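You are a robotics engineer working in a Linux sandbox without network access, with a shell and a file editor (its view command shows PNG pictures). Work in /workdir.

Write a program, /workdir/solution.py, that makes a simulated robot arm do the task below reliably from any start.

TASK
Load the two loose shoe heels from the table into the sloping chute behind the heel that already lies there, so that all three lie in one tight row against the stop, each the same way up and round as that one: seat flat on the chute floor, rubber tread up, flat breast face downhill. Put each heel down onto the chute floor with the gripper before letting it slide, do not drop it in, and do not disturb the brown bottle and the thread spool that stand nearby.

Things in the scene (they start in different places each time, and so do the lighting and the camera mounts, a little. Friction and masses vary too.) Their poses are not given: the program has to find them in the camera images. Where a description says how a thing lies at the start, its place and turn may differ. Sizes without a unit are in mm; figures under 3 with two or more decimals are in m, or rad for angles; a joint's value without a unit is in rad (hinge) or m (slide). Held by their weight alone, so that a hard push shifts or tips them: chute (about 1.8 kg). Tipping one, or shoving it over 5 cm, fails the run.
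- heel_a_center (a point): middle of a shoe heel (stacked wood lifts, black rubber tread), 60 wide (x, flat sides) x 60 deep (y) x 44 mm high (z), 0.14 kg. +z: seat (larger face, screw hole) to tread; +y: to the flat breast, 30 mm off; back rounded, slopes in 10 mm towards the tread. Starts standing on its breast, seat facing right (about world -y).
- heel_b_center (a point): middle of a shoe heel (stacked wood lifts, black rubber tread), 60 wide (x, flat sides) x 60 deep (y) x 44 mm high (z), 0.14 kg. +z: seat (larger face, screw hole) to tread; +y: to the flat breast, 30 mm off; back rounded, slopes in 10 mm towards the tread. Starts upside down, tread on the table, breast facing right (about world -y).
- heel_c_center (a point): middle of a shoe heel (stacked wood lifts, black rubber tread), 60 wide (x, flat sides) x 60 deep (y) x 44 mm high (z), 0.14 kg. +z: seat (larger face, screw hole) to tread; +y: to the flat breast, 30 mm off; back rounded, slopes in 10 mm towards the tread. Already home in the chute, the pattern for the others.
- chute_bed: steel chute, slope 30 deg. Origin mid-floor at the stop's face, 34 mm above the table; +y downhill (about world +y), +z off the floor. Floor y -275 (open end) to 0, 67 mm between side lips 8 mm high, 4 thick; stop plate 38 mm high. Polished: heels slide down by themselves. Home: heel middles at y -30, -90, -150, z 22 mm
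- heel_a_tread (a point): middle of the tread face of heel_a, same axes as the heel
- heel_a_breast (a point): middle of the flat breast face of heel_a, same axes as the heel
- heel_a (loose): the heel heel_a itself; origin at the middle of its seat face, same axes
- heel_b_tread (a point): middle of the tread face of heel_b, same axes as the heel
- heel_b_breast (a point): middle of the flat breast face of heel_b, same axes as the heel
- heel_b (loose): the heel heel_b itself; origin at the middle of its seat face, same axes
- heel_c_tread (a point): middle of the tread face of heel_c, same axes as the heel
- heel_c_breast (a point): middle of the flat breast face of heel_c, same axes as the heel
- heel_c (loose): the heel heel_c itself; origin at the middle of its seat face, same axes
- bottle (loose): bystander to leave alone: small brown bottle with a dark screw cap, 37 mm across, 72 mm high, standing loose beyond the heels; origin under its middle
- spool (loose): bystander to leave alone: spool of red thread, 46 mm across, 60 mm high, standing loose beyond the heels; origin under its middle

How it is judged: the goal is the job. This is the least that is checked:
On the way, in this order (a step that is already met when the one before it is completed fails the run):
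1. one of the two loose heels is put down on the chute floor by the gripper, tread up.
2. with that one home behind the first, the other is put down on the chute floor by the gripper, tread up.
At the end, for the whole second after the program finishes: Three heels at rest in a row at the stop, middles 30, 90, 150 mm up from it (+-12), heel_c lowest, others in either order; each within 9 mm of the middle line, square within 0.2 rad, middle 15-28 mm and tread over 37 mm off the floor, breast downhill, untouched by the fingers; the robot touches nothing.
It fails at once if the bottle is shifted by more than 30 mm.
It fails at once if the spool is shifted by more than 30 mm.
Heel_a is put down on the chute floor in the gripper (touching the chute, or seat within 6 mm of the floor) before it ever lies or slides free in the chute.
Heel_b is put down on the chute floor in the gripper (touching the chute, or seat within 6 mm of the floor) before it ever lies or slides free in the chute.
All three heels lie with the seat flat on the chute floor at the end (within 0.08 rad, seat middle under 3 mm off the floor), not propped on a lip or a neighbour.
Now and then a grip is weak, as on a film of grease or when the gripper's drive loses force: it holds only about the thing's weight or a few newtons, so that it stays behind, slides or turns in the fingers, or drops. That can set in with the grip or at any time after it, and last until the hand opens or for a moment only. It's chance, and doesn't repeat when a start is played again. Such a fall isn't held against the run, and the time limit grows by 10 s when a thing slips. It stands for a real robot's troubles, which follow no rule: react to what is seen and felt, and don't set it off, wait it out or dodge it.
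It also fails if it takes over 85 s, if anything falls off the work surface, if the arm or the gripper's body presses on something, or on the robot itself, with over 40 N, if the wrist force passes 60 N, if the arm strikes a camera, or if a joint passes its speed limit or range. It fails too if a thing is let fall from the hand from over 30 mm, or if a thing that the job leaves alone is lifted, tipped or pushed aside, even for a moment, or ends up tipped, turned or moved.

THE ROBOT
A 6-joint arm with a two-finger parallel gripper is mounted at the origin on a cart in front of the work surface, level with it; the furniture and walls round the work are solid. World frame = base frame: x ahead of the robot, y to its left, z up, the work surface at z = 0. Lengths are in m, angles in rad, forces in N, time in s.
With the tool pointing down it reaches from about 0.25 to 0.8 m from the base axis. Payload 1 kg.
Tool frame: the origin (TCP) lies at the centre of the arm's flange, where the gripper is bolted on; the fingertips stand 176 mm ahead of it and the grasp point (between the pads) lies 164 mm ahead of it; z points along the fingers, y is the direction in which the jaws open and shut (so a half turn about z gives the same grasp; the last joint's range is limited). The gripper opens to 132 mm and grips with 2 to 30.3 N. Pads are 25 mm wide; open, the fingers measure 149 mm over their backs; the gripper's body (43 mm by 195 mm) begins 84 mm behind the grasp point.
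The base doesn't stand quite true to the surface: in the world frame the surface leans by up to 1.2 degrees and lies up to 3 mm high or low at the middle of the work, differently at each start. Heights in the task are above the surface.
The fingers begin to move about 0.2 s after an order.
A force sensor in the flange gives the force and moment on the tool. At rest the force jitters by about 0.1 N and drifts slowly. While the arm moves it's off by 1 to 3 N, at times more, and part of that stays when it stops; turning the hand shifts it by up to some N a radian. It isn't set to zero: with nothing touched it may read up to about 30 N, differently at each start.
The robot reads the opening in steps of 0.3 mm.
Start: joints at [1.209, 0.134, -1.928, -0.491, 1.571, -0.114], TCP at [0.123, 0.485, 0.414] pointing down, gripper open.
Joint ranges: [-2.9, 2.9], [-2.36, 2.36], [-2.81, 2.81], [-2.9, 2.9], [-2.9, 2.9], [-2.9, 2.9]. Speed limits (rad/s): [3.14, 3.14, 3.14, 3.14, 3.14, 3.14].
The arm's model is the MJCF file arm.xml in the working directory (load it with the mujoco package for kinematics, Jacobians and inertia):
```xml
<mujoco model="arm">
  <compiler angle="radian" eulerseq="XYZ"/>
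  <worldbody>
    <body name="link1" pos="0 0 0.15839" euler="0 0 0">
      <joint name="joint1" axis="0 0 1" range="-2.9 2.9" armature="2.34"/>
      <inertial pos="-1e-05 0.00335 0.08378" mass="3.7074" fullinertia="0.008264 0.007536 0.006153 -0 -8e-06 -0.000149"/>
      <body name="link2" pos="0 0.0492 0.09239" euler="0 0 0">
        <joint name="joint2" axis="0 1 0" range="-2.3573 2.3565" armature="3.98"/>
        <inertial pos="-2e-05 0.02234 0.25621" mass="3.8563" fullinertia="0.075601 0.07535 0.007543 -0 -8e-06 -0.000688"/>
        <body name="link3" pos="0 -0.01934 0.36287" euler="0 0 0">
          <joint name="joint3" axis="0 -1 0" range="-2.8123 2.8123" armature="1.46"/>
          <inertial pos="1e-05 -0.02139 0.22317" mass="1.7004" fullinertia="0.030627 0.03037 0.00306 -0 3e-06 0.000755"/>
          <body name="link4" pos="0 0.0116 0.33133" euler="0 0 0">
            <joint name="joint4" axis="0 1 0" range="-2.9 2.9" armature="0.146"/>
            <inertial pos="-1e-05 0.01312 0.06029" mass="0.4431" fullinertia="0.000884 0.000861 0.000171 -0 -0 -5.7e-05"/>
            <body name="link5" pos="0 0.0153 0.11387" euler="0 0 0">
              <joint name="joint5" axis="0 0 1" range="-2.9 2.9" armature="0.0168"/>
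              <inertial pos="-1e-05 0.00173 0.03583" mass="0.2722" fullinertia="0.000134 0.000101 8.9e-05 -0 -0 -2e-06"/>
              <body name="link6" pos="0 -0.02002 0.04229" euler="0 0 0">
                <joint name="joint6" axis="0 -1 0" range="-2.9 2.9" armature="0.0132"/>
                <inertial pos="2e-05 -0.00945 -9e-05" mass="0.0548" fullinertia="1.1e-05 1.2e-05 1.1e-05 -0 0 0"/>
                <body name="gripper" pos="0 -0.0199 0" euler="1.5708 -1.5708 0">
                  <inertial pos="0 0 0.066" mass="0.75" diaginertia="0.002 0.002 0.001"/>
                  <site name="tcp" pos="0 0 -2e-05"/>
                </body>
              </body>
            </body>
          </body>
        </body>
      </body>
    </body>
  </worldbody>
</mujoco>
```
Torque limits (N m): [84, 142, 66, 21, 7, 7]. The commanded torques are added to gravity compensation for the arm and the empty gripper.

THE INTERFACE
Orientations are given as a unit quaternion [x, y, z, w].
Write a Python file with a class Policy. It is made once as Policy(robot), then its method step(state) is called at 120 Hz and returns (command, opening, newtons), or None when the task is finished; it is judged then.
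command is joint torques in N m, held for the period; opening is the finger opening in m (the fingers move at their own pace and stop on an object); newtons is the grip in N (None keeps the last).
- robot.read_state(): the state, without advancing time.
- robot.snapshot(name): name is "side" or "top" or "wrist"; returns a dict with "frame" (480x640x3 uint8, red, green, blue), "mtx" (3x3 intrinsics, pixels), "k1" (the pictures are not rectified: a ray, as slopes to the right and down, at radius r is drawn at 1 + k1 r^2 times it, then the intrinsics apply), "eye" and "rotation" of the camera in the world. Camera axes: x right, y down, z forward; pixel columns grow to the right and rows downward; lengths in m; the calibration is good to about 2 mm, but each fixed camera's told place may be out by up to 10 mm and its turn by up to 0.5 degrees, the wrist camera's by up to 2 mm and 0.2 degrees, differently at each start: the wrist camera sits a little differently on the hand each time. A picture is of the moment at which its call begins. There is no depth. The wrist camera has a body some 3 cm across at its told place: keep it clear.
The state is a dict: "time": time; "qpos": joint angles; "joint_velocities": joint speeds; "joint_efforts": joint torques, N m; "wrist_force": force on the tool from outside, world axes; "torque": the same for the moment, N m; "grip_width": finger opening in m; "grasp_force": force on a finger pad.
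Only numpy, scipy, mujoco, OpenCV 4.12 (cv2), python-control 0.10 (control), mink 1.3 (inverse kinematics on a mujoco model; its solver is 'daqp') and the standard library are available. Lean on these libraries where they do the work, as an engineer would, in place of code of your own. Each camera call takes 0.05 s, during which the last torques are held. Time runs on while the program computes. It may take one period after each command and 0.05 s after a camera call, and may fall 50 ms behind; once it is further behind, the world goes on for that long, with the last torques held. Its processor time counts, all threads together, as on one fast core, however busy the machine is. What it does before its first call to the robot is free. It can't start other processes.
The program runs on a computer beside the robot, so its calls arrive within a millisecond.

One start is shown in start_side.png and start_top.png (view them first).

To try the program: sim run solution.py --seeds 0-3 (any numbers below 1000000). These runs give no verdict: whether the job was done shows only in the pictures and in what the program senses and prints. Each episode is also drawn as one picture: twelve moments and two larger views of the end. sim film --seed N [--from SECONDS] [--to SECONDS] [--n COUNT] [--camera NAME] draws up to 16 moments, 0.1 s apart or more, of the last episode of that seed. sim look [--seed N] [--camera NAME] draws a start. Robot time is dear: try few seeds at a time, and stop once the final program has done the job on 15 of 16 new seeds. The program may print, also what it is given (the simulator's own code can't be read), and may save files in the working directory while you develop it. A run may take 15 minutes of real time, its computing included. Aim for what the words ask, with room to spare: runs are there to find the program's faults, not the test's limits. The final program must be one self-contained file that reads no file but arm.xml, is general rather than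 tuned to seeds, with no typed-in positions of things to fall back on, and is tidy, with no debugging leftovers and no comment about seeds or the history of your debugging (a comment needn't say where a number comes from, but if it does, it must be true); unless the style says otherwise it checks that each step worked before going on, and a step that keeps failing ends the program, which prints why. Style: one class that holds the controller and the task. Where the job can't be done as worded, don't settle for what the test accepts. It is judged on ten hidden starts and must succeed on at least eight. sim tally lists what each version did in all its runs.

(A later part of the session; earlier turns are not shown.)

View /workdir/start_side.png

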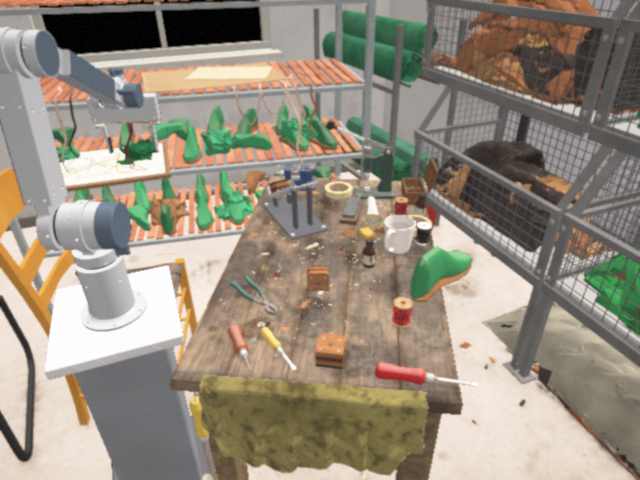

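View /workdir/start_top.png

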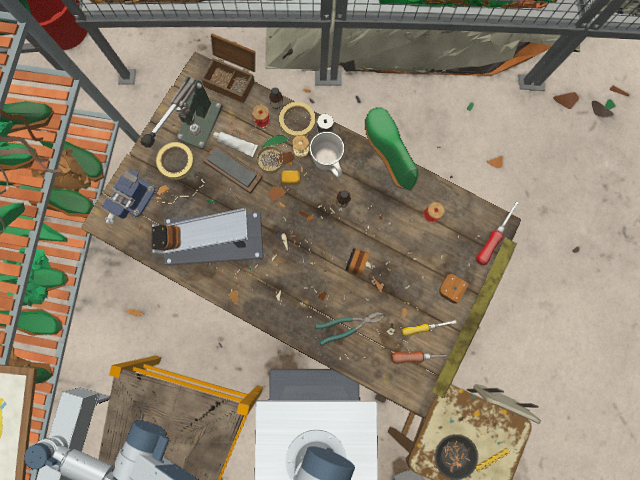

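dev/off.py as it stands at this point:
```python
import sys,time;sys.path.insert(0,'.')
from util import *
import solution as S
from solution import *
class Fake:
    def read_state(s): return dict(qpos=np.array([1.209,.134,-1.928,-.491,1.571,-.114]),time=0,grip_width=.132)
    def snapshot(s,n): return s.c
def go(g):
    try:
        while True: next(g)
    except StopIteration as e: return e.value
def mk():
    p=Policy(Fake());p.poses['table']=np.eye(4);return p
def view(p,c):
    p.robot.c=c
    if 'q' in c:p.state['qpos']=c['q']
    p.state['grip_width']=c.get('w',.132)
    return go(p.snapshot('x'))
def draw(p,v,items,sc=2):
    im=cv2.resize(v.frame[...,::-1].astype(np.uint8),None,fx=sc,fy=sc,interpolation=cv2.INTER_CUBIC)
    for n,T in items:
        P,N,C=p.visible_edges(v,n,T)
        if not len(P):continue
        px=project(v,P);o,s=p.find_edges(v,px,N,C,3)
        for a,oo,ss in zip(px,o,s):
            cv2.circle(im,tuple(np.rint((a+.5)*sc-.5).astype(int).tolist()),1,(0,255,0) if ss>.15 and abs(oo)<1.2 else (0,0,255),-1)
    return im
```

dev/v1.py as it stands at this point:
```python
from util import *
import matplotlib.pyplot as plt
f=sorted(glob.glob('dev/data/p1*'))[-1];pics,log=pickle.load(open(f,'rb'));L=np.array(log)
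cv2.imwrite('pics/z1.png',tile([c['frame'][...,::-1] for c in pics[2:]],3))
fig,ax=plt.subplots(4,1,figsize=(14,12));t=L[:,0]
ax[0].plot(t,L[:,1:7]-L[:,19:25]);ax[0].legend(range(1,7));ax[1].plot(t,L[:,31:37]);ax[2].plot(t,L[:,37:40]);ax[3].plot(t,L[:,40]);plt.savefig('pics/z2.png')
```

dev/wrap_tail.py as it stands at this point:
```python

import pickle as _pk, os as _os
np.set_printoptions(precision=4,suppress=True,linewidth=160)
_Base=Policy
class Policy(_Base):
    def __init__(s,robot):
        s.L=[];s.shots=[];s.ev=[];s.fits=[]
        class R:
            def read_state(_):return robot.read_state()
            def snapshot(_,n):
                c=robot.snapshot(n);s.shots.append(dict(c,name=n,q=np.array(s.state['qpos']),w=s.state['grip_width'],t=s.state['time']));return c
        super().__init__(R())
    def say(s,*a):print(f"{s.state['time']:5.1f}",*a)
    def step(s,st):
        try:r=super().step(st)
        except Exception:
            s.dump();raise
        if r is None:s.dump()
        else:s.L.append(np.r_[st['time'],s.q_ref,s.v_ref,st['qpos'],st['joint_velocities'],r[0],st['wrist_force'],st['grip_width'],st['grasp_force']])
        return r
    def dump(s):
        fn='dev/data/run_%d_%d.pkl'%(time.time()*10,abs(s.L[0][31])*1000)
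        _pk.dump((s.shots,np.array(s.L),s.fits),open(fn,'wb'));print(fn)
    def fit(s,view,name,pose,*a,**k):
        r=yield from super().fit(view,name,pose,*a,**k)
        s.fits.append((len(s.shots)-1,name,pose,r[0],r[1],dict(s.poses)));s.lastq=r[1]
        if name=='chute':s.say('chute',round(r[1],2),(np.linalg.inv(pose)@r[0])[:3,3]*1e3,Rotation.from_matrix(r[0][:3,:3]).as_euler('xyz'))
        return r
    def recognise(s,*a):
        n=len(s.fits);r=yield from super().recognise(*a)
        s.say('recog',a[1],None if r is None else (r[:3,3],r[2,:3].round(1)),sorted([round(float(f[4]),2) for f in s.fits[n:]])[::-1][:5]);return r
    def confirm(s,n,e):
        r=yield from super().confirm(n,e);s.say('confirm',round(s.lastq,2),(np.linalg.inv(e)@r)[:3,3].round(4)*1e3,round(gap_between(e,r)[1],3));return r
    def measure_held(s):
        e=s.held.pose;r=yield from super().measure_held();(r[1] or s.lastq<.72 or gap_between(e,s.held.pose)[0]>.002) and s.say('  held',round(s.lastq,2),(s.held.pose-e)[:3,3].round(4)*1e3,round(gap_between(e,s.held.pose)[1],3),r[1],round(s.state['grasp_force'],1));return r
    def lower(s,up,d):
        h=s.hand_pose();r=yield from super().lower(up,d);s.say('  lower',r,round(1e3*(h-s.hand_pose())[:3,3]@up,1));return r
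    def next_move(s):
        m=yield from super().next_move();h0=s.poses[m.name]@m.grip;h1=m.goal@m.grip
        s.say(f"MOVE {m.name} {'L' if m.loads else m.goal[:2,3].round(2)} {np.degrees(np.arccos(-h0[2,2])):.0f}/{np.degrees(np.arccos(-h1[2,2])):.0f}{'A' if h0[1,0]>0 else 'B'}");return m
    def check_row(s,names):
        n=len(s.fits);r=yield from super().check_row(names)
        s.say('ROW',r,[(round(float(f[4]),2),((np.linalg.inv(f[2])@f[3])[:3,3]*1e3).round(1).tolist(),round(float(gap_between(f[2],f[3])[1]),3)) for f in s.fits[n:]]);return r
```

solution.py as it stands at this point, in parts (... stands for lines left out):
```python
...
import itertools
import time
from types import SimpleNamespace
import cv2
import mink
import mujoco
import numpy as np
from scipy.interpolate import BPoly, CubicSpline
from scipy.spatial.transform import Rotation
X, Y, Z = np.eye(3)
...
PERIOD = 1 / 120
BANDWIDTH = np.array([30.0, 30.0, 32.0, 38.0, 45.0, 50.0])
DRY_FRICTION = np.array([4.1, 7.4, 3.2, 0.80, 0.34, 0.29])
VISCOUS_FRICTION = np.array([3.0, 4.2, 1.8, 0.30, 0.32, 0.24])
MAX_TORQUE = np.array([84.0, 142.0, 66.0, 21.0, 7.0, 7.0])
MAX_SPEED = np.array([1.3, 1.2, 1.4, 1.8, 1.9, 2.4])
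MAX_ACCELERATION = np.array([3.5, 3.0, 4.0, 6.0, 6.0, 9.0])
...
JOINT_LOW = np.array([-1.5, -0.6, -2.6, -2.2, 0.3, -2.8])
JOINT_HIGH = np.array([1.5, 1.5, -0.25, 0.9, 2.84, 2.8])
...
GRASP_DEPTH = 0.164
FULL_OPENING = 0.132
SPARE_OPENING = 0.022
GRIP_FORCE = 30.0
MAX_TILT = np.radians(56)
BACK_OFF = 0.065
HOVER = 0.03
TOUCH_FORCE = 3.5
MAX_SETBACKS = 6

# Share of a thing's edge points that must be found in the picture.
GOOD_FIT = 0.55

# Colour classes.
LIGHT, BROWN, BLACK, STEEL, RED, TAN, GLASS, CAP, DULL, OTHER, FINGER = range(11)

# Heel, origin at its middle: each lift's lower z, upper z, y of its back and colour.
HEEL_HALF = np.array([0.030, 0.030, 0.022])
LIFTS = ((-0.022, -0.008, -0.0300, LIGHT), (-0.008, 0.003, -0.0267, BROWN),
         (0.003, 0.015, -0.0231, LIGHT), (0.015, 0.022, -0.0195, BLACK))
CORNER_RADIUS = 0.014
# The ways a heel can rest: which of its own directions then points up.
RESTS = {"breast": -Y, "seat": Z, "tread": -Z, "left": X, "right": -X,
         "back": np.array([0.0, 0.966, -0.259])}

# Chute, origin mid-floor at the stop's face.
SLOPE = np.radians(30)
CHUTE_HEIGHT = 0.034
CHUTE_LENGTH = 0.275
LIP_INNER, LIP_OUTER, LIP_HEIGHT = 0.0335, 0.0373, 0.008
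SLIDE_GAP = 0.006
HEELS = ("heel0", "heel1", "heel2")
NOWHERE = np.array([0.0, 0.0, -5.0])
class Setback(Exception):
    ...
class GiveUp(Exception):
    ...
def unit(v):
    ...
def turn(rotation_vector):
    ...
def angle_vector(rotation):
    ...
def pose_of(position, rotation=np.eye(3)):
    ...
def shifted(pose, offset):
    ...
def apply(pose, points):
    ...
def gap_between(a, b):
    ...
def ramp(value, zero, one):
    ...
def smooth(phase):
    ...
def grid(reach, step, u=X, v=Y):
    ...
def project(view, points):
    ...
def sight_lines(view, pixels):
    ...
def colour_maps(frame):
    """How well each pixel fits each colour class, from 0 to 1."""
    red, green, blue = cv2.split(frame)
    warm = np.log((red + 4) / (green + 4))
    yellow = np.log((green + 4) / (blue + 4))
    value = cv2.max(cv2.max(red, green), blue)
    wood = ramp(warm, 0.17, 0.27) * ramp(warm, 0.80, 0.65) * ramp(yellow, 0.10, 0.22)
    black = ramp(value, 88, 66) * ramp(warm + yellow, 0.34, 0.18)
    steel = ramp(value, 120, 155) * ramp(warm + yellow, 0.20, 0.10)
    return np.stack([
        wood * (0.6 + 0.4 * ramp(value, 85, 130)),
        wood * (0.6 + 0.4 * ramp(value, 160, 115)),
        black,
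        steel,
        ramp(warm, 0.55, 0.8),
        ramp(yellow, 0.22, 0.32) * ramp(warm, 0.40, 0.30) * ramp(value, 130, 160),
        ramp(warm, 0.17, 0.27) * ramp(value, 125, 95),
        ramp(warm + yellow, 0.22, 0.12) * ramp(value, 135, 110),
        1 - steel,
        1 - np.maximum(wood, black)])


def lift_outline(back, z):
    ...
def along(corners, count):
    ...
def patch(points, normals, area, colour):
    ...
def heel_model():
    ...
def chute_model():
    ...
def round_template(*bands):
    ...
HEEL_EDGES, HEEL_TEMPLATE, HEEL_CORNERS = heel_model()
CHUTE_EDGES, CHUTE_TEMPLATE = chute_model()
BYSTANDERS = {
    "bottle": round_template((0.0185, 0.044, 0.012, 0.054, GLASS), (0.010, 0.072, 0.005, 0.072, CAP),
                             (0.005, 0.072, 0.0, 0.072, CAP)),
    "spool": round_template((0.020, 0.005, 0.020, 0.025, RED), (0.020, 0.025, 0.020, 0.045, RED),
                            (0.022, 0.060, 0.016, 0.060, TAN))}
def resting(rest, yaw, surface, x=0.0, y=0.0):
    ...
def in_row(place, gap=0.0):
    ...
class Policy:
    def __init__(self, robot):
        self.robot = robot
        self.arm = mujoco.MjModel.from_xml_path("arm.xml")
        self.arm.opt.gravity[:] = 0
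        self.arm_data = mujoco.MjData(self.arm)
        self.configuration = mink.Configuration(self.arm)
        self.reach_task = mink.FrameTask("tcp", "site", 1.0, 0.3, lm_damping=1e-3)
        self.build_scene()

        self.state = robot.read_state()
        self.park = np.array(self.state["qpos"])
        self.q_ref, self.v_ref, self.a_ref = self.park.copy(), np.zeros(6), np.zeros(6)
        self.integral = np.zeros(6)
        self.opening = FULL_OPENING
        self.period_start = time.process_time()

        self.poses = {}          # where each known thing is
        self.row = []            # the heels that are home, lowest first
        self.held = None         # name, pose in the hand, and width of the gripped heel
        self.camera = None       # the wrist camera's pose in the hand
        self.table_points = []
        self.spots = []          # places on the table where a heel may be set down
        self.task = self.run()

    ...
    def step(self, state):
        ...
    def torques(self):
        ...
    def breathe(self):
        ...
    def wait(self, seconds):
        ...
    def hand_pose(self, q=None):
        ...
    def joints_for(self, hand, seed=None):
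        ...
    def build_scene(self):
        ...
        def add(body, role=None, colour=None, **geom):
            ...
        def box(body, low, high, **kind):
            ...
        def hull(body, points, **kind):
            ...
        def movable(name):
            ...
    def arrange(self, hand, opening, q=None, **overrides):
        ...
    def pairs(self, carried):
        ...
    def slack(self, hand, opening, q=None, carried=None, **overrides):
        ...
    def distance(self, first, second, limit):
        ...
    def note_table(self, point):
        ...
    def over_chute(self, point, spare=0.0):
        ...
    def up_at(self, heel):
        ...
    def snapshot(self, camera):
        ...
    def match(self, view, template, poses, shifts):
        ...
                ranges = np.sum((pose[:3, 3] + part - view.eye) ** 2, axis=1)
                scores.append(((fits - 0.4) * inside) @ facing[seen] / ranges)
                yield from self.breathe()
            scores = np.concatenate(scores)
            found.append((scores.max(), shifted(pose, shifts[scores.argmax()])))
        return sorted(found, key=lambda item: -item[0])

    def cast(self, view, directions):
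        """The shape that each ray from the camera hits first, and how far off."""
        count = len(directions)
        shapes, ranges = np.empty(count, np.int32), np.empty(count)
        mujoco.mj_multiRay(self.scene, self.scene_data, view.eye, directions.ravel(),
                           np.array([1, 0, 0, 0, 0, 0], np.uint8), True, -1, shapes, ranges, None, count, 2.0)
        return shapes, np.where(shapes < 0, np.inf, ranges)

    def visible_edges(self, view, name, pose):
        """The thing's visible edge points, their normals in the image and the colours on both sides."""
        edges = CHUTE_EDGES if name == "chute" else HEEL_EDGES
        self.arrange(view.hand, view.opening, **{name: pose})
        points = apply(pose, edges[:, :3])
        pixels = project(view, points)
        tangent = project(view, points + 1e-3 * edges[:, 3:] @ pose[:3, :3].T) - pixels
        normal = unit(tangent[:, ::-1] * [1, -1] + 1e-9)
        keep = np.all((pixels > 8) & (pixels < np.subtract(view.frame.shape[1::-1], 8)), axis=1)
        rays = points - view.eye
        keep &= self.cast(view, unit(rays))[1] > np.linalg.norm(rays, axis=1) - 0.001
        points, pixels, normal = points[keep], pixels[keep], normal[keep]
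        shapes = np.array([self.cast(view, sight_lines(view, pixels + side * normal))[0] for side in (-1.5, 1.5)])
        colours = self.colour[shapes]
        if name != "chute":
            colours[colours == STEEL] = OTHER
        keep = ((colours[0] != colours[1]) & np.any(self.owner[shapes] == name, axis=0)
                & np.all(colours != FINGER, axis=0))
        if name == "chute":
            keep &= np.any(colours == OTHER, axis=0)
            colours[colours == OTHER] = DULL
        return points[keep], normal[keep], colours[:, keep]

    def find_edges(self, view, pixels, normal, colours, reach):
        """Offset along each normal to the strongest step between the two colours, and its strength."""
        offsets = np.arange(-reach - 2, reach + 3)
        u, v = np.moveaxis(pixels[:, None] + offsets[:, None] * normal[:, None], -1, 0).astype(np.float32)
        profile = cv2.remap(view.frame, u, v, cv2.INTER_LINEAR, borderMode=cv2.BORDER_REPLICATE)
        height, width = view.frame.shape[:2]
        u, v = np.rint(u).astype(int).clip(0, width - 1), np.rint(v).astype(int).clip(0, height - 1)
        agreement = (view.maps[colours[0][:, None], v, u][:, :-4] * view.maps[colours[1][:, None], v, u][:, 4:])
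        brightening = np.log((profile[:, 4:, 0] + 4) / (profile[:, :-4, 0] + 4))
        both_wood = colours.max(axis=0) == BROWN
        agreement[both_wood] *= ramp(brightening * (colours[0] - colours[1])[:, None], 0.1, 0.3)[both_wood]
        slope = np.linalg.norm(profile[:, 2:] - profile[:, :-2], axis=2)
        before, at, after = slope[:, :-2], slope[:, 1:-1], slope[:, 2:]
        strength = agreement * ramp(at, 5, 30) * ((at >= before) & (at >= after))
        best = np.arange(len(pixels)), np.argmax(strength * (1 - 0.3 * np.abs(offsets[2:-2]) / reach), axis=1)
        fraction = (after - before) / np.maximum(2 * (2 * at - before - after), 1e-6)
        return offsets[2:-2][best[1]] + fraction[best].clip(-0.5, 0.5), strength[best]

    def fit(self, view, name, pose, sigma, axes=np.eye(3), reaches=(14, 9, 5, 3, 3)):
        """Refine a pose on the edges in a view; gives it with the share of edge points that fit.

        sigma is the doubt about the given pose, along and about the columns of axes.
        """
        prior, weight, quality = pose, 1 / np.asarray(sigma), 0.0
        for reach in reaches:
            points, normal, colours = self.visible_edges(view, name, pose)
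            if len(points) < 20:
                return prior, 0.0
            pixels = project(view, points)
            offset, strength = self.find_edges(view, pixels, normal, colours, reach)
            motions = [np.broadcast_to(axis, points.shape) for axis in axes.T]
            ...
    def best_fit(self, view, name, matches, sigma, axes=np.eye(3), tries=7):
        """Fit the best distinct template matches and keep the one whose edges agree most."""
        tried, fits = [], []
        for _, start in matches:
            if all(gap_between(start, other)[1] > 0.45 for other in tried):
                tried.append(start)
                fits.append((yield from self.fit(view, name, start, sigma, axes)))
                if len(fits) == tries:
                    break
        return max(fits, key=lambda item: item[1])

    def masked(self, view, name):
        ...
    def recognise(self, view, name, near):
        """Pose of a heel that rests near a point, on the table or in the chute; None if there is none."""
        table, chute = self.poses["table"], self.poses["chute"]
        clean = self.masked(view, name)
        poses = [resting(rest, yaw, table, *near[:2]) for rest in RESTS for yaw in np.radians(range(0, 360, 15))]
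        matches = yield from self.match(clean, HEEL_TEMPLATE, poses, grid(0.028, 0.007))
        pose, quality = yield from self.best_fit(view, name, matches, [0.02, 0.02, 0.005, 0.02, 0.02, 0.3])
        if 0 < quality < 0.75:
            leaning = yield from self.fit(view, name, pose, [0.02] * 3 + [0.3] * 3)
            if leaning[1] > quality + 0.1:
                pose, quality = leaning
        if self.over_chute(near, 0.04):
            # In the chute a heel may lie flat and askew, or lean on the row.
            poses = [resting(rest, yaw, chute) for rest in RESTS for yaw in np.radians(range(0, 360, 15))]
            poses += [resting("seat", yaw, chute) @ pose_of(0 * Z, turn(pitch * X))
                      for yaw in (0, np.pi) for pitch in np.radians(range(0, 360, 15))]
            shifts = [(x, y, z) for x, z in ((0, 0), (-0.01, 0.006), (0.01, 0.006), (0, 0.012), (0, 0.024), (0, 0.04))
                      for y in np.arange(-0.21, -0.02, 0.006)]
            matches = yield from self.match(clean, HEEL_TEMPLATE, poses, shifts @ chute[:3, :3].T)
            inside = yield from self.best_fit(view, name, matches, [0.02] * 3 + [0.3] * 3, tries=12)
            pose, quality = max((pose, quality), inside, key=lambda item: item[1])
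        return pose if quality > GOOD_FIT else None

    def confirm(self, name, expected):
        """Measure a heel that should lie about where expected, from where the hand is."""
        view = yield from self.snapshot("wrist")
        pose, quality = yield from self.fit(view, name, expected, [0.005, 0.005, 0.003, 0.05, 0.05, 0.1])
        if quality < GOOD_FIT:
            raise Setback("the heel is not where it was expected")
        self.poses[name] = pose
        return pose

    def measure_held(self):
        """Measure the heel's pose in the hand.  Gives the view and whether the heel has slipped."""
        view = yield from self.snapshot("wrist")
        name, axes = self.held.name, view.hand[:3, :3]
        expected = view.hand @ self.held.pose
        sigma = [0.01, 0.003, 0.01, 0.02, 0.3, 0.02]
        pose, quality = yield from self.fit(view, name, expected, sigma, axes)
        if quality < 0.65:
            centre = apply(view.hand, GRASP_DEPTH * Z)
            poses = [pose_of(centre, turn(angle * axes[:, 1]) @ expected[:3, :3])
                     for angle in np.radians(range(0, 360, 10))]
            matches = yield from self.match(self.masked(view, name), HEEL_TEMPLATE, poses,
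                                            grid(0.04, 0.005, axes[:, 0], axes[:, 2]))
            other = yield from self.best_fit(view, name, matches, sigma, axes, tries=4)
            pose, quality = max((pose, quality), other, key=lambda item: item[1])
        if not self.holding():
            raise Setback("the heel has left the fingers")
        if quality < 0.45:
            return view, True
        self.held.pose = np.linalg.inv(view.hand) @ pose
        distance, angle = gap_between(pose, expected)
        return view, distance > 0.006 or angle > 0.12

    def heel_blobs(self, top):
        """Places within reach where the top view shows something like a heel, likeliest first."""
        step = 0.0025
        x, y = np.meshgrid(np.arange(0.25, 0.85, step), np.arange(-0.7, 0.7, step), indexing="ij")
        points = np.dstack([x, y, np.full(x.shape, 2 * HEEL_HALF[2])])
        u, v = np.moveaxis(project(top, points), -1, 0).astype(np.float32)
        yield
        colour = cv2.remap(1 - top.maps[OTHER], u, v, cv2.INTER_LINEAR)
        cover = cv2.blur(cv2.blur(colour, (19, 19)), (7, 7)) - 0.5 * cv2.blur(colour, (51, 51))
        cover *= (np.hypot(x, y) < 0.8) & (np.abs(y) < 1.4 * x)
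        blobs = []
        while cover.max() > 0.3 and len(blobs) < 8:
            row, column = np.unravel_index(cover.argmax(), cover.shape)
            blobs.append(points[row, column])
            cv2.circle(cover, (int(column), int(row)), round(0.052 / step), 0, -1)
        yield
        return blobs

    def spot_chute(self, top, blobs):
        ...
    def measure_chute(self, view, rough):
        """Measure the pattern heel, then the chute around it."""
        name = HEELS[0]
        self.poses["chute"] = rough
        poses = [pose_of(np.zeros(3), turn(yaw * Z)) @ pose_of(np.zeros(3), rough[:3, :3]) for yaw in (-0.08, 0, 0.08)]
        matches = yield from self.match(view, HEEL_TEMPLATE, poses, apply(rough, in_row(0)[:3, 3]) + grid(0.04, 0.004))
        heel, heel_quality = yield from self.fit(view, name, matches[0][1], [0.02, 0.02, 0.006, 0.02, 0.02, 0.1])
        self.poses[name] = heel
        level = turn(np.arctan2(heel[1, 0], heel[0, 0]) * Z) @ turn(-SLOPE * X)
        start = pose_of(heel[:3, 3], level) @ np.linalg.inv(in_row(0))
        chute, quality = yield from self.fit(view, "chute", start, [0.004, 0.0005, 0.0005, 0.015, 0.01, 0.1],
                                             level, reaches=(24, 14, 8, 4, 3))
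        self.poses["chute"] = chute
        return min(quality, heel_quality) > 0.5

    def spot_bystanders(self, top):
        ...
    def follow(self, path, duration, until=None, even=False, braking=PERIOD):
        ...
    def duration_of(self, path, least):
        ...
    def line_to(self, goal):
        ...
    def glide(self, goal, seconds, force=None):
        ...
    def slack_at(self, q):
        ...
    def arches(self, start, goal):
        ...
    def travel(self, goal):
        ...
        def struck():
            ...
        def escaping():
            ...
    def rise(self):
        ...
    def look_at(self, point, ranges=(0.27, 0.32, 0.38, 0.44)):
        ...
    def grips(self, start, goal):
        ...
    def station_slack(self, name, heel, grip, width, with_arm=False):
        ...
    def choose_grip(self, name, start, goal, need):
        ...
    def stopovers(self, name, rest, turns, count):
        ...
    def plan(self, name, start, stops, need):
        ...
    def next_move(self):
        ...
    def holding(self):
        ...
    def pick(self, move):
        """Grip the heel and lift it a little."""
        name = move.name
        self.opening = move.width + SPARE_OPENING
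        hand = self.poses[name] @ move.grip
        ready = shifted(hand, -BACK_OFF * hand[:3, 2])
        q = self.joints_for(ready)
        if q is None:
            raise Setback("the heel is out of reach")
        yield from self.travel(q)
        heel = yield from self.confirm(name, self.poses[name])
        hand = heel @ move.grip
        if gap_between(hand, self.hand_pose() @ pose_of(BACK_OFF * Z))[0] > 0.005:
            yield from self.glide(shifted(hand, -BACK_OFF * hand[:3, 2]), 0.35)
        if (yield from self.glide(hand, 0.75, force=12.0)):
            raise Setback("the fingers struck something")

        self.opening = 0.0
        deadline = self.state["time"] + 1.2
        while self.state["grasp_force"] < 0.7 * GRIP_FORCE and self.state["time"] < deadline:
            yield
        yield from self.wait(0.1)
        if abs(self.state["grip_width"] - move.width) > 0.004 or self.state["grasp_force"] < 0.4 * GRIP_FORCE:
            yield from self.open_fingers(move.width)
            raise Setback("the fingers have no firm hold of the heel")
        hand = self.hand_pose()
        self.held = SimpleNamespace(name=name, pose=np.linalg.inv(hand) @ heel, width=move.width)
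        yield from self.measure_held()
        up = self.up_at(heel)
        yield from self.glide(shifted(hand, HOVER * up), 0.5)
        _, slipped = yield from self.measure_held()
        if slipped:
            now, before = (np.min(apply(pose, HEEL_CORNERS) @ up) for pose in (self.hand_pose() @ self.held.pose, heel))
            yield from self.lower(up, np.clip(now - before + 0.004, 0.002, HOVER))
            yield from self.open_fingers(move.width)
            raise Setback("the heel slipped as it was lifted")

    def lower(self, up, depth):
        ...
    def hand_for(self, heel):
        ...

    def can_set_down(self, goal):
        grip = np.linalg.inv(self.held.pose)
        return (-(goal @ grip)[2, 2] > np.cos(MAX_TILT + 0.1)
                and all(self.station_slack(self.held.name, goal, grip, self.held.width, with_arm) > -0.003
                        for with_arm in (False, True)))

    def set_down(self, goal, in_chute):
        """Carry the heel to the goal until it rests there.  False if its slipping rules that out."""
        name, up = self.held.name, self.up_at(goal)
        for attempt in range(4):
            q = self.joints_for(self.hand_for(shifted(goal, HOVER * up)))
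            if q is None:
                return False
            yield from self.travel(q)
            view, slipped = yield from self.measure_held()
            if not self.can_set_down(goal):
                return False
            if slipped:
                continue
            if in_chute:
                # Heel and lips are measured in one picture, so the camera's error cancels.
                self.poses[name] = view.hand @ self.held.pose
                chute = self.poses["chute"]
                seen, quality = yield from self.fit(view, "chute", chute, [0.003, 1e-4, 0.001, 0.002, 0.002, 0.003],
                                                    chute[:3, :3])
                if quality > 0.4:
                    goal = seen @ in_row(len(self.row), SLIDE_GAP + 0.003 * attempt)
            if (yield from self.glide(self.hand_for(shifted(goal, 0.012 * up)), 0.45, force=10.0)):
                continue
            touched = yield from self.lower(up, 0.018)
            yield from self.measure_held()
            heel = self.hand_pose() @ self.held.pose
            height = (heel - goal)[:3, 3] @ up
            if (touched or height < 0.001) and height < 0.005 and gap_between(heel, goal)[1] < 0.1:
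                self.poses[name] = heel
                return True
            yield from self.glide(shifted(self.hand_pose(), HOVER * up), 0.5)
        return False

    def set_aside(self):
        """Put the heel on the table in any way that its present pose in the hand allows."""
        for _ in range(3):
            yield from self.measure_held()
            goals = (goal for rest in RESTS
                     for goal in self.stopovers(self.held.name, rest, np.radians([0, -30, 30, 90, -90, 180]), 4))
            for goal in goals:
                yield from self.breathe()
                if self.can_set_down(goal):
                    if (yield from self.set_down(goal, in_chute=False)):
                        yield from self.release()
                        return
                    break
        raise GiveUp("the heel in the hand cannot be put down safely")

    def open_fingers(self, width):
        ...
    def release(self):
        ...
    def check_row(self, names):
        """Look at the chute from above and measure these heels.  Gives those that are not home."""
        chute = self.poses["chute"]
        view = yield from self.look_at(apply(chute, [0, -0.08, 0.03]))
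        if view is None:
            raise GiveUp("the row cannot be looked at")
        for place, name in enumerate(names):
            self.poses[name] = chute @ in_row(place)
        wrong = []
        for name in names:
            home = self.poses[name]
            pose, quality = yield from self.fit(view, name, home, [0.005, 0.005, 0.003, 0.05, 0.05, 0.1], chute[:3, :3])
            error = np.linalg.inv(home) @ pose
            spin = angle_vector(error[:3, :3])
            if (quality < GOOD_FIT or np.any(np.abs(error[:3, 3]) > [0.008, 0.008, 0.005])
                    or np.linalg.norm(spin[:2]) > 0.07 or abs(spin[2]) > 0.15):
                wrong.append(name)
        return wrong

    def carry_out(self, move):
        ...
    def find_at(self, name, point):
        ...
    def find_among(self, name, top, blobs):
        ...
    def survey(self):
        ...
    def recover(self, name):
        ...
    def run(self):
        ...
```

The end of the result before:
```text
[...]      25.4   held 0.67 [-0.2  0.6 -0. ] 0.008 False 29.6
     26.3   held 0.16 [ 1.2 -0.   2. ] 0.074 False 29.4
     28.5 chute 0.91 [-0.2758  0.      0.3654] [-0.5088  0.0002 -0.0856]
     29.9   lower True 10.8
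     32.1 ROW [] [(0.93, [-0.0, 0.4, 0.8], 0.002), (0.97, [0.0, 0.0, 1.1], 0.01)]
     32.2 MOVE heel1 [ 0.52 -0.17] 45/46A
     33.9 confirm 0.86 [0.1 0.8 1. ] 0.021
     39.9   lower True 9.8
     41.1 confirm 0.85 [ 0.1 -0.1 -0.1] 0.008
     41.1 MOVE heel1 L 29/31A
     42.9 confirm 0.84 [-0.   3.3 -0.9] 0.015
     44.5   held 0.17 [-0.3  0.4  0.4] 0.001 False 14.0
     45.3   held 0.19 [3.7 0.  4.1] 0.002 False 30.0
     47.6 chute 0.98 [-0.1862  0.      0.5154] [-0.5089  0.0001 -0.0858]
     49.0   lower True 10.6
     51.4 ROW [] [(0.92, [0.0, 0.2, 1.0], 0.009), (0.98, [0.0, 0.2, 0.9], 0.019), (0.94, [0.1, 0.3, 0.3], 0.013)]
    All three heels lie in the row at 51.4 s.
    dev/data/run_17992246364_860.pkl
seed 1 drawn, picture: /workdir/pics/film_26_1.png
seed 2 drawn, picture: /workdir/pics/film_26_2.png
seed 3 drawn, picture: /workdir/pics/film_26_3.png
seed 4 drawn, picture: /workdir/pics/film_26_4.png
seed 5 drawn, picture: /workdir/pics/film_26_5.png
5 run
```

```bash
cd /workdir; cat > dev/v3.py <<'E'
from off import *
ims=[]
for a in sys.argv[1:]:
    k,ts=a.split(':');shots,L,fits=pickle.load(open(glob.glob('dev/data/run*_%s.pkl'%k)[-1],'rb'));p=mk()
    for t in ts.split(','):
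        i=max(j for j,c in enumerate(shots) if c['t']<=float(t));c=shots[i]
        v=view(p,c);fs=[x for x in fits if x[0]==i];it=[]
        for n in {x[1] for x in fs}:
            b=max([x for x in fs if x[1]==n],key=lambda x:x[4]);p.poses=dict(b[5]);it.append((n,b[3]))
        print(k,t,[round(float(x[4]),2) for x in fs])
        p.poses.update(dict(it))
        im=draw(p,v,it,1.5)[180:,150:810].copy();cv2.putText(im,'%s %d %.1f'%(k,i,c['t']),(5,25),0,.8,(0,255,255),2);ims.append(im)
cv2.imwrite('pics/z1.png',tile(ims,3))
E
python dev/v3.py 557:19.3,22.6 205:25.9,31.1,34.3 2312:19.3,45.8 6027:10.2 860:9.6
```

View /workdir/pics/z1.png

```text
557 19.3 [0.64, 0.64, 0.33, 0.19, 0.18]
557 22.6 [0.53, 0.1, 0.52, 0.05, 0.26]
205 25.9 [0.53, 0.89]
205 31.1 [0.55, 0.47, 0.5, 0.56, 0.16]
205 34.3 [0.59, 0.64, 0.21, 0.38, 0.32]
2312 19.3 [0.67]
2312 45.8 [0.78, 0.42]
6027 10.2 [0.62, 0.37, 0.25, 0.77, 0.25]
860 9.6 [0.5, 0.5, 0.5, 0.29, 0.17]
```

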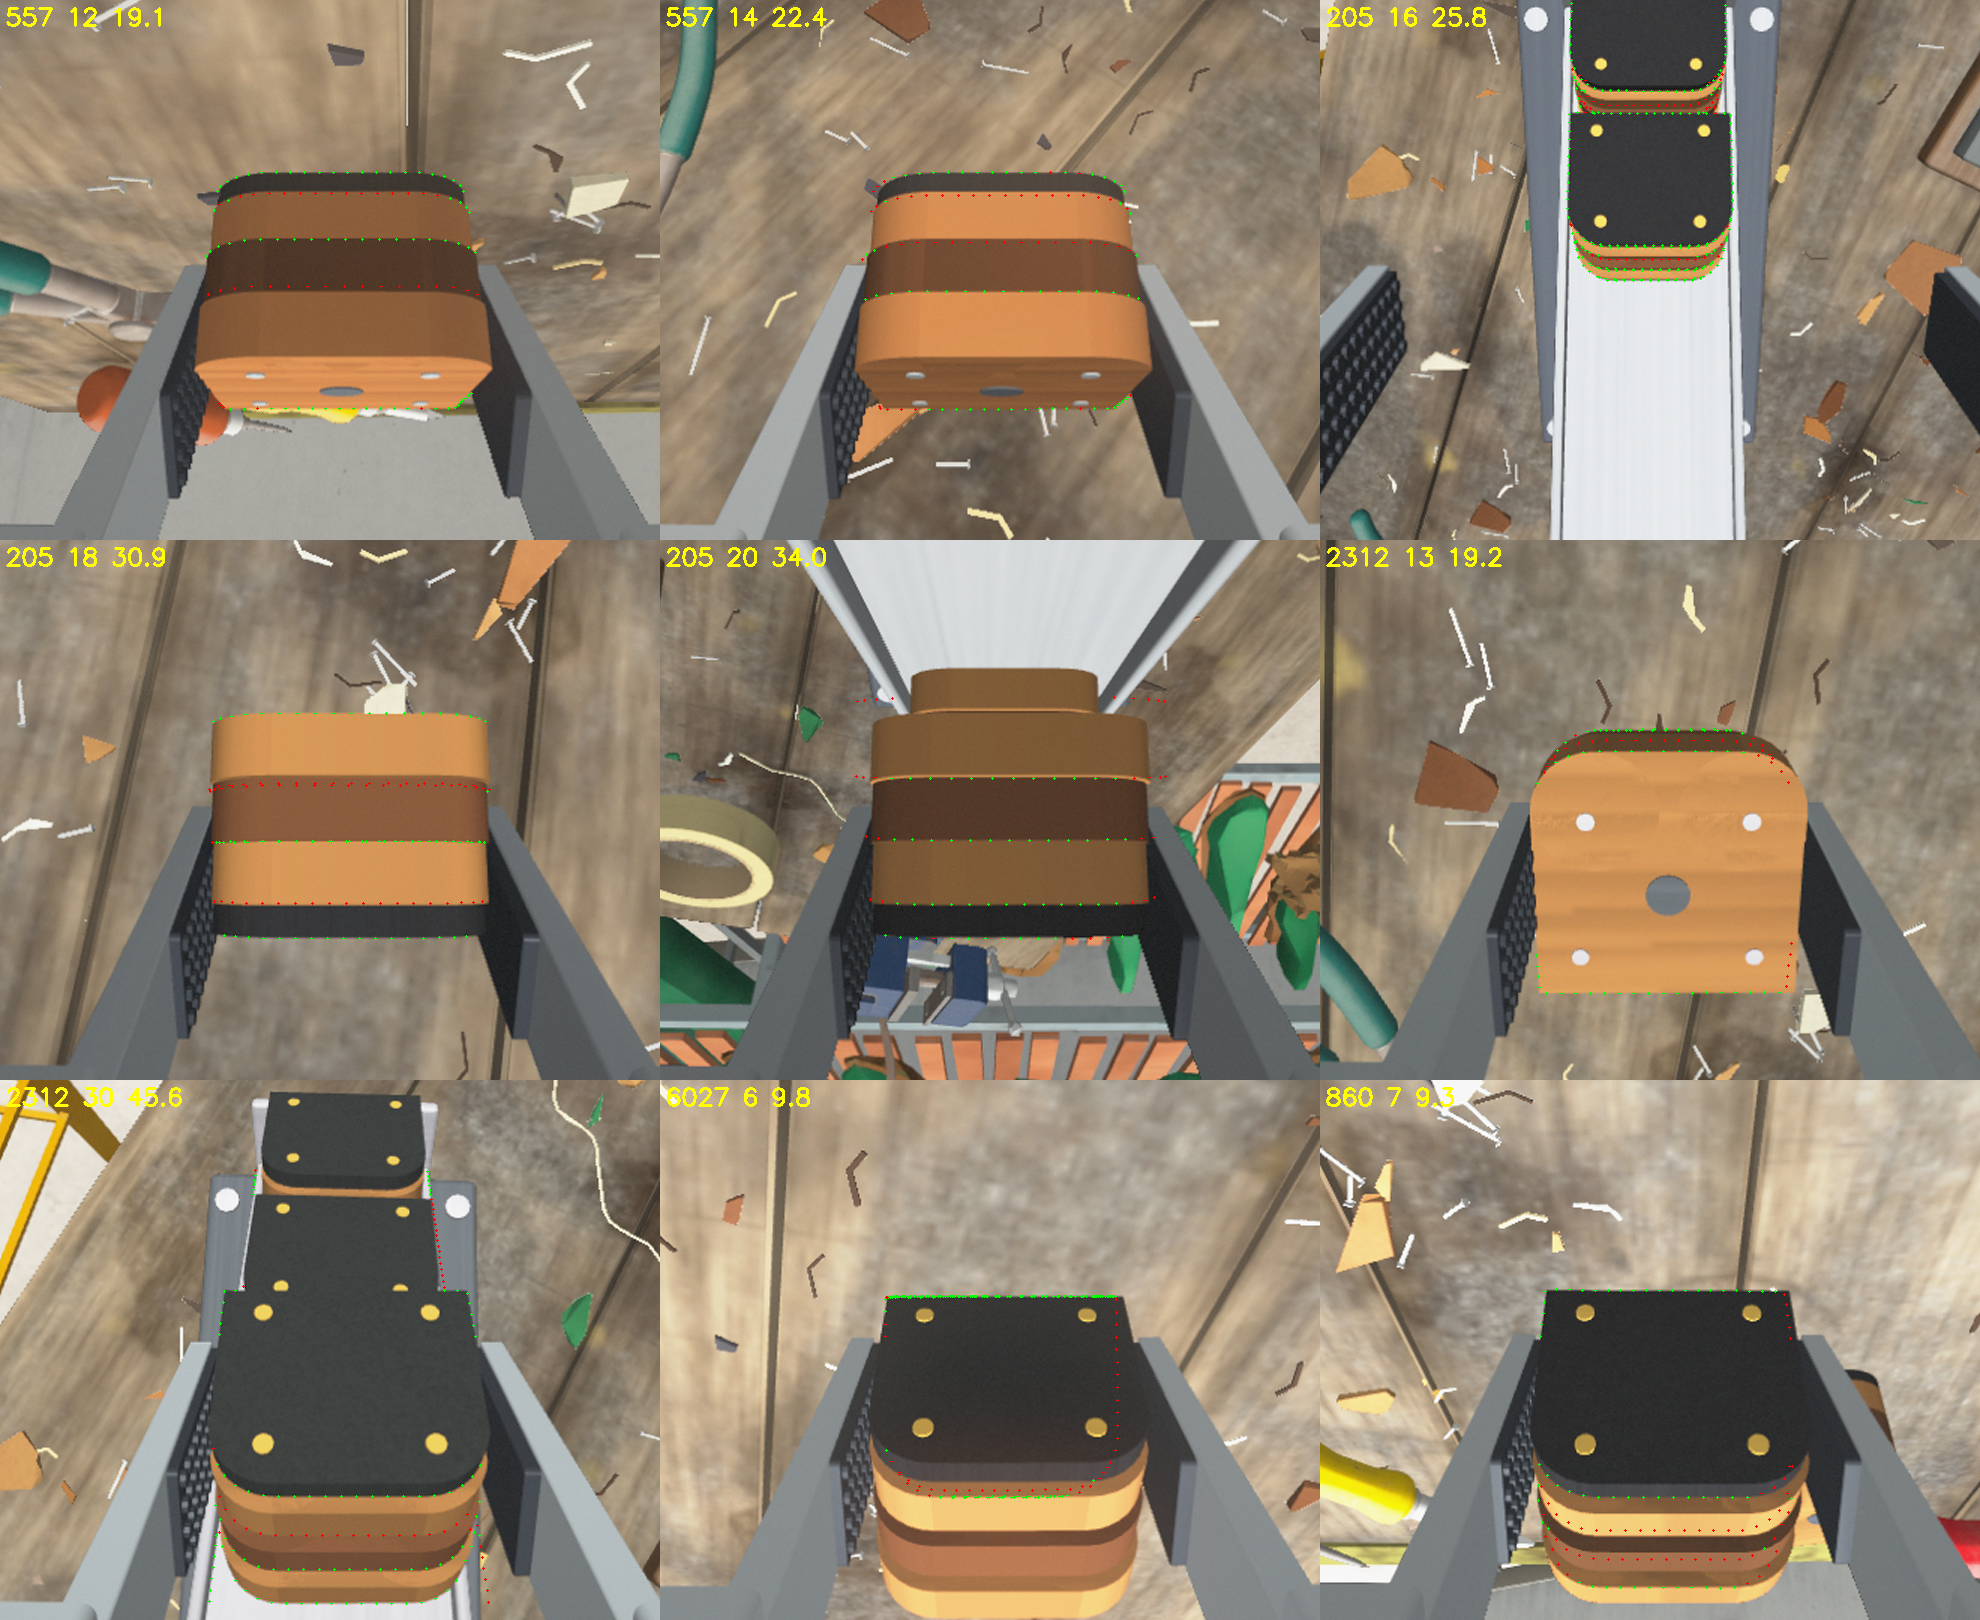

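```bash
cd /workdir; cat > dev/ed.py <<'E'
s=open('solution.py').read()
def between(a,b,new):
    global s
    i=s.index(a);j=s.index(b,i);s=s[:i]+new+s[j:]
def rep(a,b):
    global s
    assert s.count(a)==1,a
    s=s.replace(a,b)
def save(): open('solution.py','w').write(s)
E
python - <<'E'
exec(open('dev/ed.py').read())
rep("""    wood = ramp(warm, 0.17, 0.27) * ramp(warm, 0.80, 0.65) * ramp(yellow, 0.10, 0.22)
    black = ramp(value, 88, 66) * ramp(warm + yellow, 0.34, 0.18)
""","""    # Overexposure clips the red of the wood first.
    wood = ramp(warm + 0.15 * ramp(red, 235, 255), 0.17, 0.27) * ramp(warm, 0.80, 0.65) * ramp(yellow, 0.10, 0.22)
    black = ramp(value, 95, 68) * ramp(warm + yellow, 0.34, 0.18)
""")
between("    def cast(","    def fit(",'''    def cast(self, view, directions):
        """The shape that each ray from the camera hits first, how far off, and its normal there."""
        count = len(directions)
        shapes, ranges, normals = np.empty(count, np.int32), np.empty(count), np.empty(3 * count)
        mujoco.mj_multiRay(self.scene, self.scene_data, view.eye, directions.ravel(),
                           np.array([1, 0, 0, 0, 0, 0], np.uint8), True, -1, shapes, ranges, normals, count, 2.0)
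        return shapes, np.where(shapes < 0, np.inf, ranges), normals.reshape(-1, 3)

    def visible_edges(self, view, name, pose):
        """The thing's visible edge points, their normals in the image and the colours on both sides."""
        edges = CHUTE_EDGES if name == "chute" else HEEL_EDGES
        self.arrange(view.hand, view.opening, **{name: pose})
        points = apply(pose, edges[:, :3])
        pixels = project(view, points)
        tangent = project(view, points + 1e-3 * edges[:, 3:] @ pose[:3, :3].T) - pixels
        normal = unit(tangent[:, ::-1] * [1, -1] + 1e-9)
        keep = np.all((pixels > 8) & (pixels < np.subtract(view.frame.shape[1::-1], 8)), axis=1)
        rays = points - view.eye
        keep &= self.cast(view, unit(rays))[1] > np.linalg.norm(rays, axis=1) - 0.001
        points, pixels, normal = points[keep], pixels[keep], normal[keep]
        shapes, _, faces = map(np.array, zip(*(self.cast(view, sight_lines(view, pixels + side * normal))
                                               for side in (-1.5, 1.5))))
        colours = self.colour[shapes]
        keep = np.any(self.owner[shapes] == name, axis=0)
        if name == "chute":
            keep &= np.any(colours == OTHER, axis=0)
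            colours[colours == OTHER] = DULL
        else:
            # Tread and pads look alike, and shading can hide the step between two kinds of wood.
            keep &= np.any(colours <= BROWN, axis=0) | np.all(colours != FINGER, axis=0)
            keep &= np.any(colours > BROWN, axis=0) | (np.sum(faces[0] * faces[1], axis=1) > 0.8)
            colours[colours > BLACK] = OTHER
        keep &= colours[0] != colours[1]
        return points[keep], normal[keep], colours[:, keep]

    def find_edges(self, view, pixels, normal, colours, reach):
        """Offset along each normal to the strongest step between the two colours, and its strength."""
        offsets = np.arange(-reach - 2, reach + 3)
        u, v = np.moveaxis(pixels[:, None] + offsets[:, None] * normal[:, None], -1, 0).astype(np.float32)
        profile = cv2.remap(view.frame, u, v, cv2.INTER_LINEAR, borderMode=cv2.BORDER_REPLICATE)
        height, width = view.frame.shape[:2]
        u, v = np.rint(u).astype(int).clip(0, width - 1), np.rint(v).astype(int).clip(0, height - 1)
        likeness = 0.35 + 0.65 * view.maps[colours[:, :, None], v, u]
        # Wood is redder than whatever borders it; other neighbours differ in brightness.
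        red, green, blue = np.moveaxis(np.log((profile[:, 4:] + 4) / (profile[:, :-4] + 4)), -1, 0)
        to_wood = np.diff((colours <= BROWN).astype(int), axis=0).T
        to_bright = np.sign(np.diff(BRIGHTNESS_RANK[colours], axis=0)).T
        contrast = np.where(to_wood != 0, to_wood * (red - blue), to_bright * green)
        agreement = ramp(contrast, 0.08, 0.28) * likeness[0, :, :-4] * likeness[1, :, 4:]
        slope = np.linalg.norm(profile[:, 2:] - profile[:, :-2], axis=2)
        before, at, after = slope[:, :-2], slope[:, 1:-1], slope[:, 2:]
        strength = agreement * ramp(at, 5, 30) * ((at >= before) & (at >= after))
        best = np.arange(len(pixels)), np.argmax(strength * (1 - 0.3 * np.abs(offsets[2:-2]) / reach), axis=1)
        fraction = (after - before) / np.maximum(2 * (2 * at - before - after), 1e-6)
        return offsets[2:-2][best[1]] + fraction[best].clip(-0.5, 0.5), strength[best]

''')
rep("= range(11)\n","= range(11)\nBRIGHTNESS_RANK = np.zeros(11)\nBRIGHTNESS_RANK[[BLACK, BROWN, DULL]] = -1\n")
save()
E
cat > dev/geo2.py <<'E'
from off import *
from multiprocessing import Pool
cv2.setNumThreads(1)
p=mk();items=[]
for f in sorted(glob.glob('dev/data/run*')):
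    shots,L,fits=pickle.load(open(f,'rb'))
    for i,c in enumerate(shots):
        fs=[x for x in fits if x[0]==i and x[1]!='chute']
        if not fs or c['w']>.1:continue
        if c['w']<.07 and shots[i-1]['w']<.07: continue
        items.append((view(p,c),fs[0]))
items=items[::2];print(len(items))
def ev(x,show=False):
    z1,z2,z3,b1,b2,b3,R=x*1e-3
    S.LIFTS=((-.022,z1,-.03,0),(z1,z2,b1,1),(z2,z3,b2,0),(z3,.022,b3,2));S.CORNER_RADIUS=R
    S.HEEL_EDGES,S.HEEL_TEMPLATE,S.HEEL_CORNERS=heel_model()
    p=mk();c=[];Q=[]
    for v,(i,n,T0,T1,q,P) in items:
        p.poses=dict(P)
        T,q=go(p.fit(v,n,T0,[.004]*3+[.04]*3,reaches=(8,5,3)))
        P,N,C=p.visible_edges(v,n,T);o,s=p.find_edges(v,project(v,P),N,C,4)
        c.append(np.mean(np.minimum(o[s>.15]**2,3)));Q.append(q)
    if show:print(np.round(Q,2))
    return np.mean(c)
x=np.array([-9.5,2.75,15,-26.7,-23.3,-20,14.]);best=ev(x,1);print(best)
with Pool(4) as pool:
 for st in (.6,.3,.15):
  for rep in range(4):
    ys=[x+d*e for e in np.eye(7) for d in (st,-st)];cs=np.array(pool.map(ev,ys))
    y=x+sum((ys[k]-x) for k in range(14) if cs[k]<best and cs[k]<cs[k^1])*.7;c=ev(y)
    if c<cs.min() and c<best:x,best=y,c
    elif cs.min()<best:x,best=ys[cs.argmin()],cs.min()
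    else:break
  print(x,best)
ev(x,1)
E
OMP_NUM_THREADS=1 python dev/geo2.py
```

```text
28
[0.94 0.98 0.86 0.99 0.99 0.97 0.94 0.97 0.98 0.98 0.99 0.75 1.   1.   0.98 0.99 1.   0.99 0.94 0.96 0.96 0.97 0.95 0.98 0.97 0.89 0.99 0.91]
0.1765444955418436
[ -9.5    2.75  15.   -26.7  -23.9  -19.4   14.  ] 0.12575019569181559
[ -9.8    2.75  15.   -26.7  -23.69 -19.61  14.  ] 0.10686322133705742
[ -9.8    2.75  15.   -26.7  -23.69 -19.61  14.  ] 0.10686322133705742
[0.95 0.98 0.87 0.99 0.98 0.99 0.93 0.97 0.98 0.98 0.98 0.85 1.   1.   0.98 0.98 1.   0.97 0.94 0.96 0.97 0.97 0.95 0.96 0.95 0.89 0.98 0.91]
```

```bash
cd /workdir; python - <<'E'
exec(open('dev/ed.py').read())
between("LIFTS = (","CORNER_RADIUS =","""LIFTS = ((-0.022, -0.0097, -0.0300, LIGHT), (-0.0097, 0.0027, -0.0267, BROWN),
         (0.0027, 0.015, -0.0235, LIGHT), (0.015, 0.022, -0.0198, BLACK))
""")
rep("GOOD_FIT = 0.55","FAIR_FIT, GOOD_FIT = 0.62, 0.8")
s=s.replace("quality < GOOD_FIT","quality < FAIR_FIT").replace("quality > GOOD_FIT","quality > FAIR_FIT")
rep("if 0 < quality < 0.75:","if 0 < quality < GOOD_FIT:")
between("    def measure_held(","    def heel_blobs(",'''    def measure_held(self):
        """Measure the heel's pose in the hand.  True if it has slipped, or cannot be made out."""
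        view = yield from self.snapshot("wrist")
        name, axes = self.held.name, view.hand[:3, :3]
        expected = view.hand @ self.held.pose
        pose, quality = yield from self.fit(view, name, expected, [0.002, 0.002, 0.002, 0.02, 0.04, 0.02], axes)
        if quality < GOOD_FIT and self.holding():
            # Between the pads it can only have slid along them and turned about the jaws' axis.
            centre = apply(view.hand, GRASP_DEPTH * Z)
            poses = [pose_of(centre, turn(angle * axes[:, 1]) @ expected[:3, :3])
                     for angle in np.radians(range(0, 360, 10))]
            matches = yield from self.match(self.masked(view, name), HEEL_TEMPLATE, poses,
                                            grid(0.044, 0.004, axes[:, 0], axes[:, 2]))
            other = yield from self.best_fit(view, name, matches, [0.01, 0.002, 0.01, 0.02, 0.3, 0.02], axes, 5, 0.25)
            if other[1] > quality + 0.1:
                pose, quality = other
        if not self.holding():
            raise Setback("the heel has left the fingers")
        if quality < 0.5:
            return True
        self.held.pose = np.linalg.inv(view.hand) @ pose
        distance, angle = gap_between(pose, expected)
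        return distance > 0.006 or angle > 0.12

''')
rep("tries=7):","tries=7, apart=0.45):")
rep("[1] > 0.45 for other","[1] > apart for other")
rep("""        _, slipped = yield from self.measure_held()
        if slipped:
""","""        if (yield from self.measure_held()):
""")
between("    def set_down(","    def set_aside(",'''    def set_down(self, goal, in_chute):
        """Carry the heel to the goal until it rests there.  False if that cannot be done with this grip."""
        up, aim = self.up_at(goal), goal
        dodges = [0.003, -0.003]
        for _ in range(5):
            q = self.joints_for(self.hand_for(shifted(aim, HOVER * up)))
            if q is None:
                return False
            yield from self.travel(q)
            slipped = yield from self.measure_held()
            if not self.can_set_down(goal):
                return False
            if slipped:
                continue
            target = aim
            if in_chute:
                # The jaws centre the heel, so its apparent offset is the camera's sideways error.
                # That error is also in the chute's measured pose.
                error = self.held.pose[1, 3] * (self.hand_pose()[:3, 1] - self.chute_view_jaws)
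                target = shifted(aim, goal[:3, 0] * (error @ goal[:3, 0]))
            if not (yield from self.glide(self.hand_for(shifted(target, 0.012 * up)), 0.45, force=10.0)):
                touched = yield from self.lower(up, 0.018)
                slipped = yield from self.measure_held()
                heel = self.hand_pose() @ self.held.pose
                height = (heel - goal)[:3, 3] @ up
                if (touched or height < 0.001) and height < 0.0055 and gap_between(heel, goal)[1] < 0.1:
                    self.poses[self.held.name] = heel
                    return True
            yield from self.glide(shifted(self.hand_pose(), HOVER * up), 0.5)
            if in_chute and not slipped:
                # Stopped short: most likely on a lip, else on the heel in front.
                if not dodges:
                    return False
                aim = goal @ pose_of([dodges.pop(0), -0.004, 0])
        return False

''')
s=s.replace("dodges","side_steps")
rep("""        self.poses["chute"] = chute
        return min""","""        self.poses["chute"], self.chute_view_jaws = chute, view.hand[:3, 1]
        return min""")
rep("        self.table_points = []\n","        self.chute_view_jaws = None  # the jaws' axis when the chute was measured\n        self.table_points = []\n")
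rep("""        yield from self.wait(0.1)
        if abs(""","""        yield from self.wait(0.15)
        if abs(""")
save()
s=open('dev/wrap_tail.py').read()
i=s.index("    def measure_held");j=s.index("    def lower")
s=s[:i]+'''    def measure_held(s):
        e=s.held.pose;n=len(s.fits);r=yield from super().measure_held();q=[round(float(f[4]),2) for f in s.fits[n:]]
        if r or q[0]<.82 or gap_between(e,s.held.pose)[0]>.002:s.say('  held',q,(s.held.pose-e)[:3,3].round(4)*1e3,round(gap_between(e,s.held.pose)[1],3),r,round(s.state['grasp_force'],1))
        return r
    def release(s):
        s.say('  release lat',round(s.held.pose[1,3]*1e3,1));yield from super().release()
'''+s[j:]
open('dev/wrap_tail.py','w').write(s)
E
cat > dev/t4.py <<'E'
from off import *
rng=np.random.default_rng(0);p=mk();Q=[];bad=0;n=0
of=p.fit
def fit(*a,**k):
    r=yield from of(*a,**k);Q.append(round(float(r[1]),2));return r
p.fit=fit
for f in sorted(glob.glob('dev/data/run*'))[-int(sys.argv[1]):]:
    shots,L,fits=pickle.load(open(f,'rb'));print(f);line=[]
    for i,c in enumerate(shots):
        fs=[x for x in fits if x[0]==i and x[1]!='chute']
        if not fs:continue
        _,nm,T0,T1,q,P=fs[0];p.poses=dict(P);v=view(p,c);Q.clear()
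        if c['w']<.07:
            if shots[i-1]['w']>.07:p.held=SimpleNamespace(name=nm,pose=np.linalg.inv(v.hand)@T0,width=.06)
            e=p.held.pose;r=go(p.measure_held());g=gap_between(e,p.held.pose);line.append(f"{Q[0]}{'!' if r else ''}"+(f"({g[0]*1e3:.1f},{g[1]:.2f})" if g[0]>.0015 else ''))
            true=p.held.pose
            p.held.pose=pose_of(true[:3,3]+rng.normal(0,.008,3)*[1,0,1],turn(rng.normal(0,.4)*Y)@true[:3,:3]);Q.clear();go(p.measure_held());g=gap_between(true,p.held.pose);n+=1
            if g[0]>.003 or g[1]>.06:bad+=1;print('   miss',i,Q,np.round(g,3))
            p.held.pose=true
        elif len(fs)>=7:
            b=max(fs,key=lambda x:x[4])[3];R=[];
            def fit2(*a,**k):
                r=yield from of(*a,**k);R.append(r);return r
            p.fit=fit2;T=go(p.recognise(v,nm,b[:3,3]+rng.normal(0,.008,3)));p.fit=fit
            print('   recog',np.round(gap_between(T,b),3),max(r[1] for r in R).round(2),max(r[1] for r in R if gap_between(r[0],T)[1]>.3).round(2))
    print('  ',' '.join(line))
print(bad,n)
E
python dev/t4.py 6
```

```text
dev/data/run_17992243111_2689.pkl
   recog [0.    0.002] 0.94 0.57
   recog [0.001 0.001] 0.94 0.4
   0.94 0.95 1.0 0.99 0.87 0.98 0.97 0.97 0.96 0.83 1.0 0.99
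dev/data/run_17992245178_557.pkl
   recog [0.    0.007] 0.88 0.62
   recog [0.001 0.004] 0.86 0.46
   0.99 0.96 0.98 0.99 0.94(1.5,0.01) 1.0 0.93 0.93 0.99 0.91 0.97 0.99
dev/data/run_17992245238_205.pkl
   recog [0.001 0.002] 1.0 0.42
   recog [0.    0.002] 0.92 0.56
   miss 19 [0.77, 0.74, 0.55, 0.7, 0.64, 0.24] [0.002 0.067]
   0.97 0.99 0.98 0.98 0.99 0.93 0.98 0.96 0.7 0.69 0.81(1.7,0.01) 0.89 0.86 0.82 0.82 0.81 0.81
dev/data/run_17992245246_6027.pkl
   recog [0.001 0.005] 0.87 0.59
   recog [0.    0.002] 0.94 0.58
   0.99 0.99 0.94 0.96 0.94 0.99 0.97 0.95 0.98 0.96 0.94 0.98 0.99
dev/data/run_17992246115_2312.pkl
   recog [0.    0.002] 1.0 0.58
   recog [0.    0.002] 0.81 0.69
   miss 12 [0.11, 0.53, 0.78, 0.64, 0.35, 0.6] [0.009 0.602]
   recog [0.    0.002] 0.95 0.46
   recog [0.    0.005] 0.93 0.55
   0.94 0.94 0.94 0.96 0.54!(10.0,0.71) 0.17!(10.5,0.63) 0.56 0.74 0.88 0.89 0.97 0.91 0.98 0.95 0.98 0.91 0.97 0.98 0.97 0.98 0.96 0.96 0.97 0.96 0.99 0.91 0.98 0.98 0.91 0.97 0.98
dev/data/run_17992246364_860.pkl
   recog [0.001 0.002] 1.0 0.42
   recog [0.001 0.011] 0.83 0.61
   recog [0.    0.006] 0.91 0.71
   recog [0.    0.004] 0.87 0.68
   0.91 0.97 0.92 0.97 0.92 0.95(2.4,0.07) 0.94 0.96 0.92 0.99 0.97 0.97 0.93 0.91(5.4,0.00) 1.0 0.99
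2 101
```

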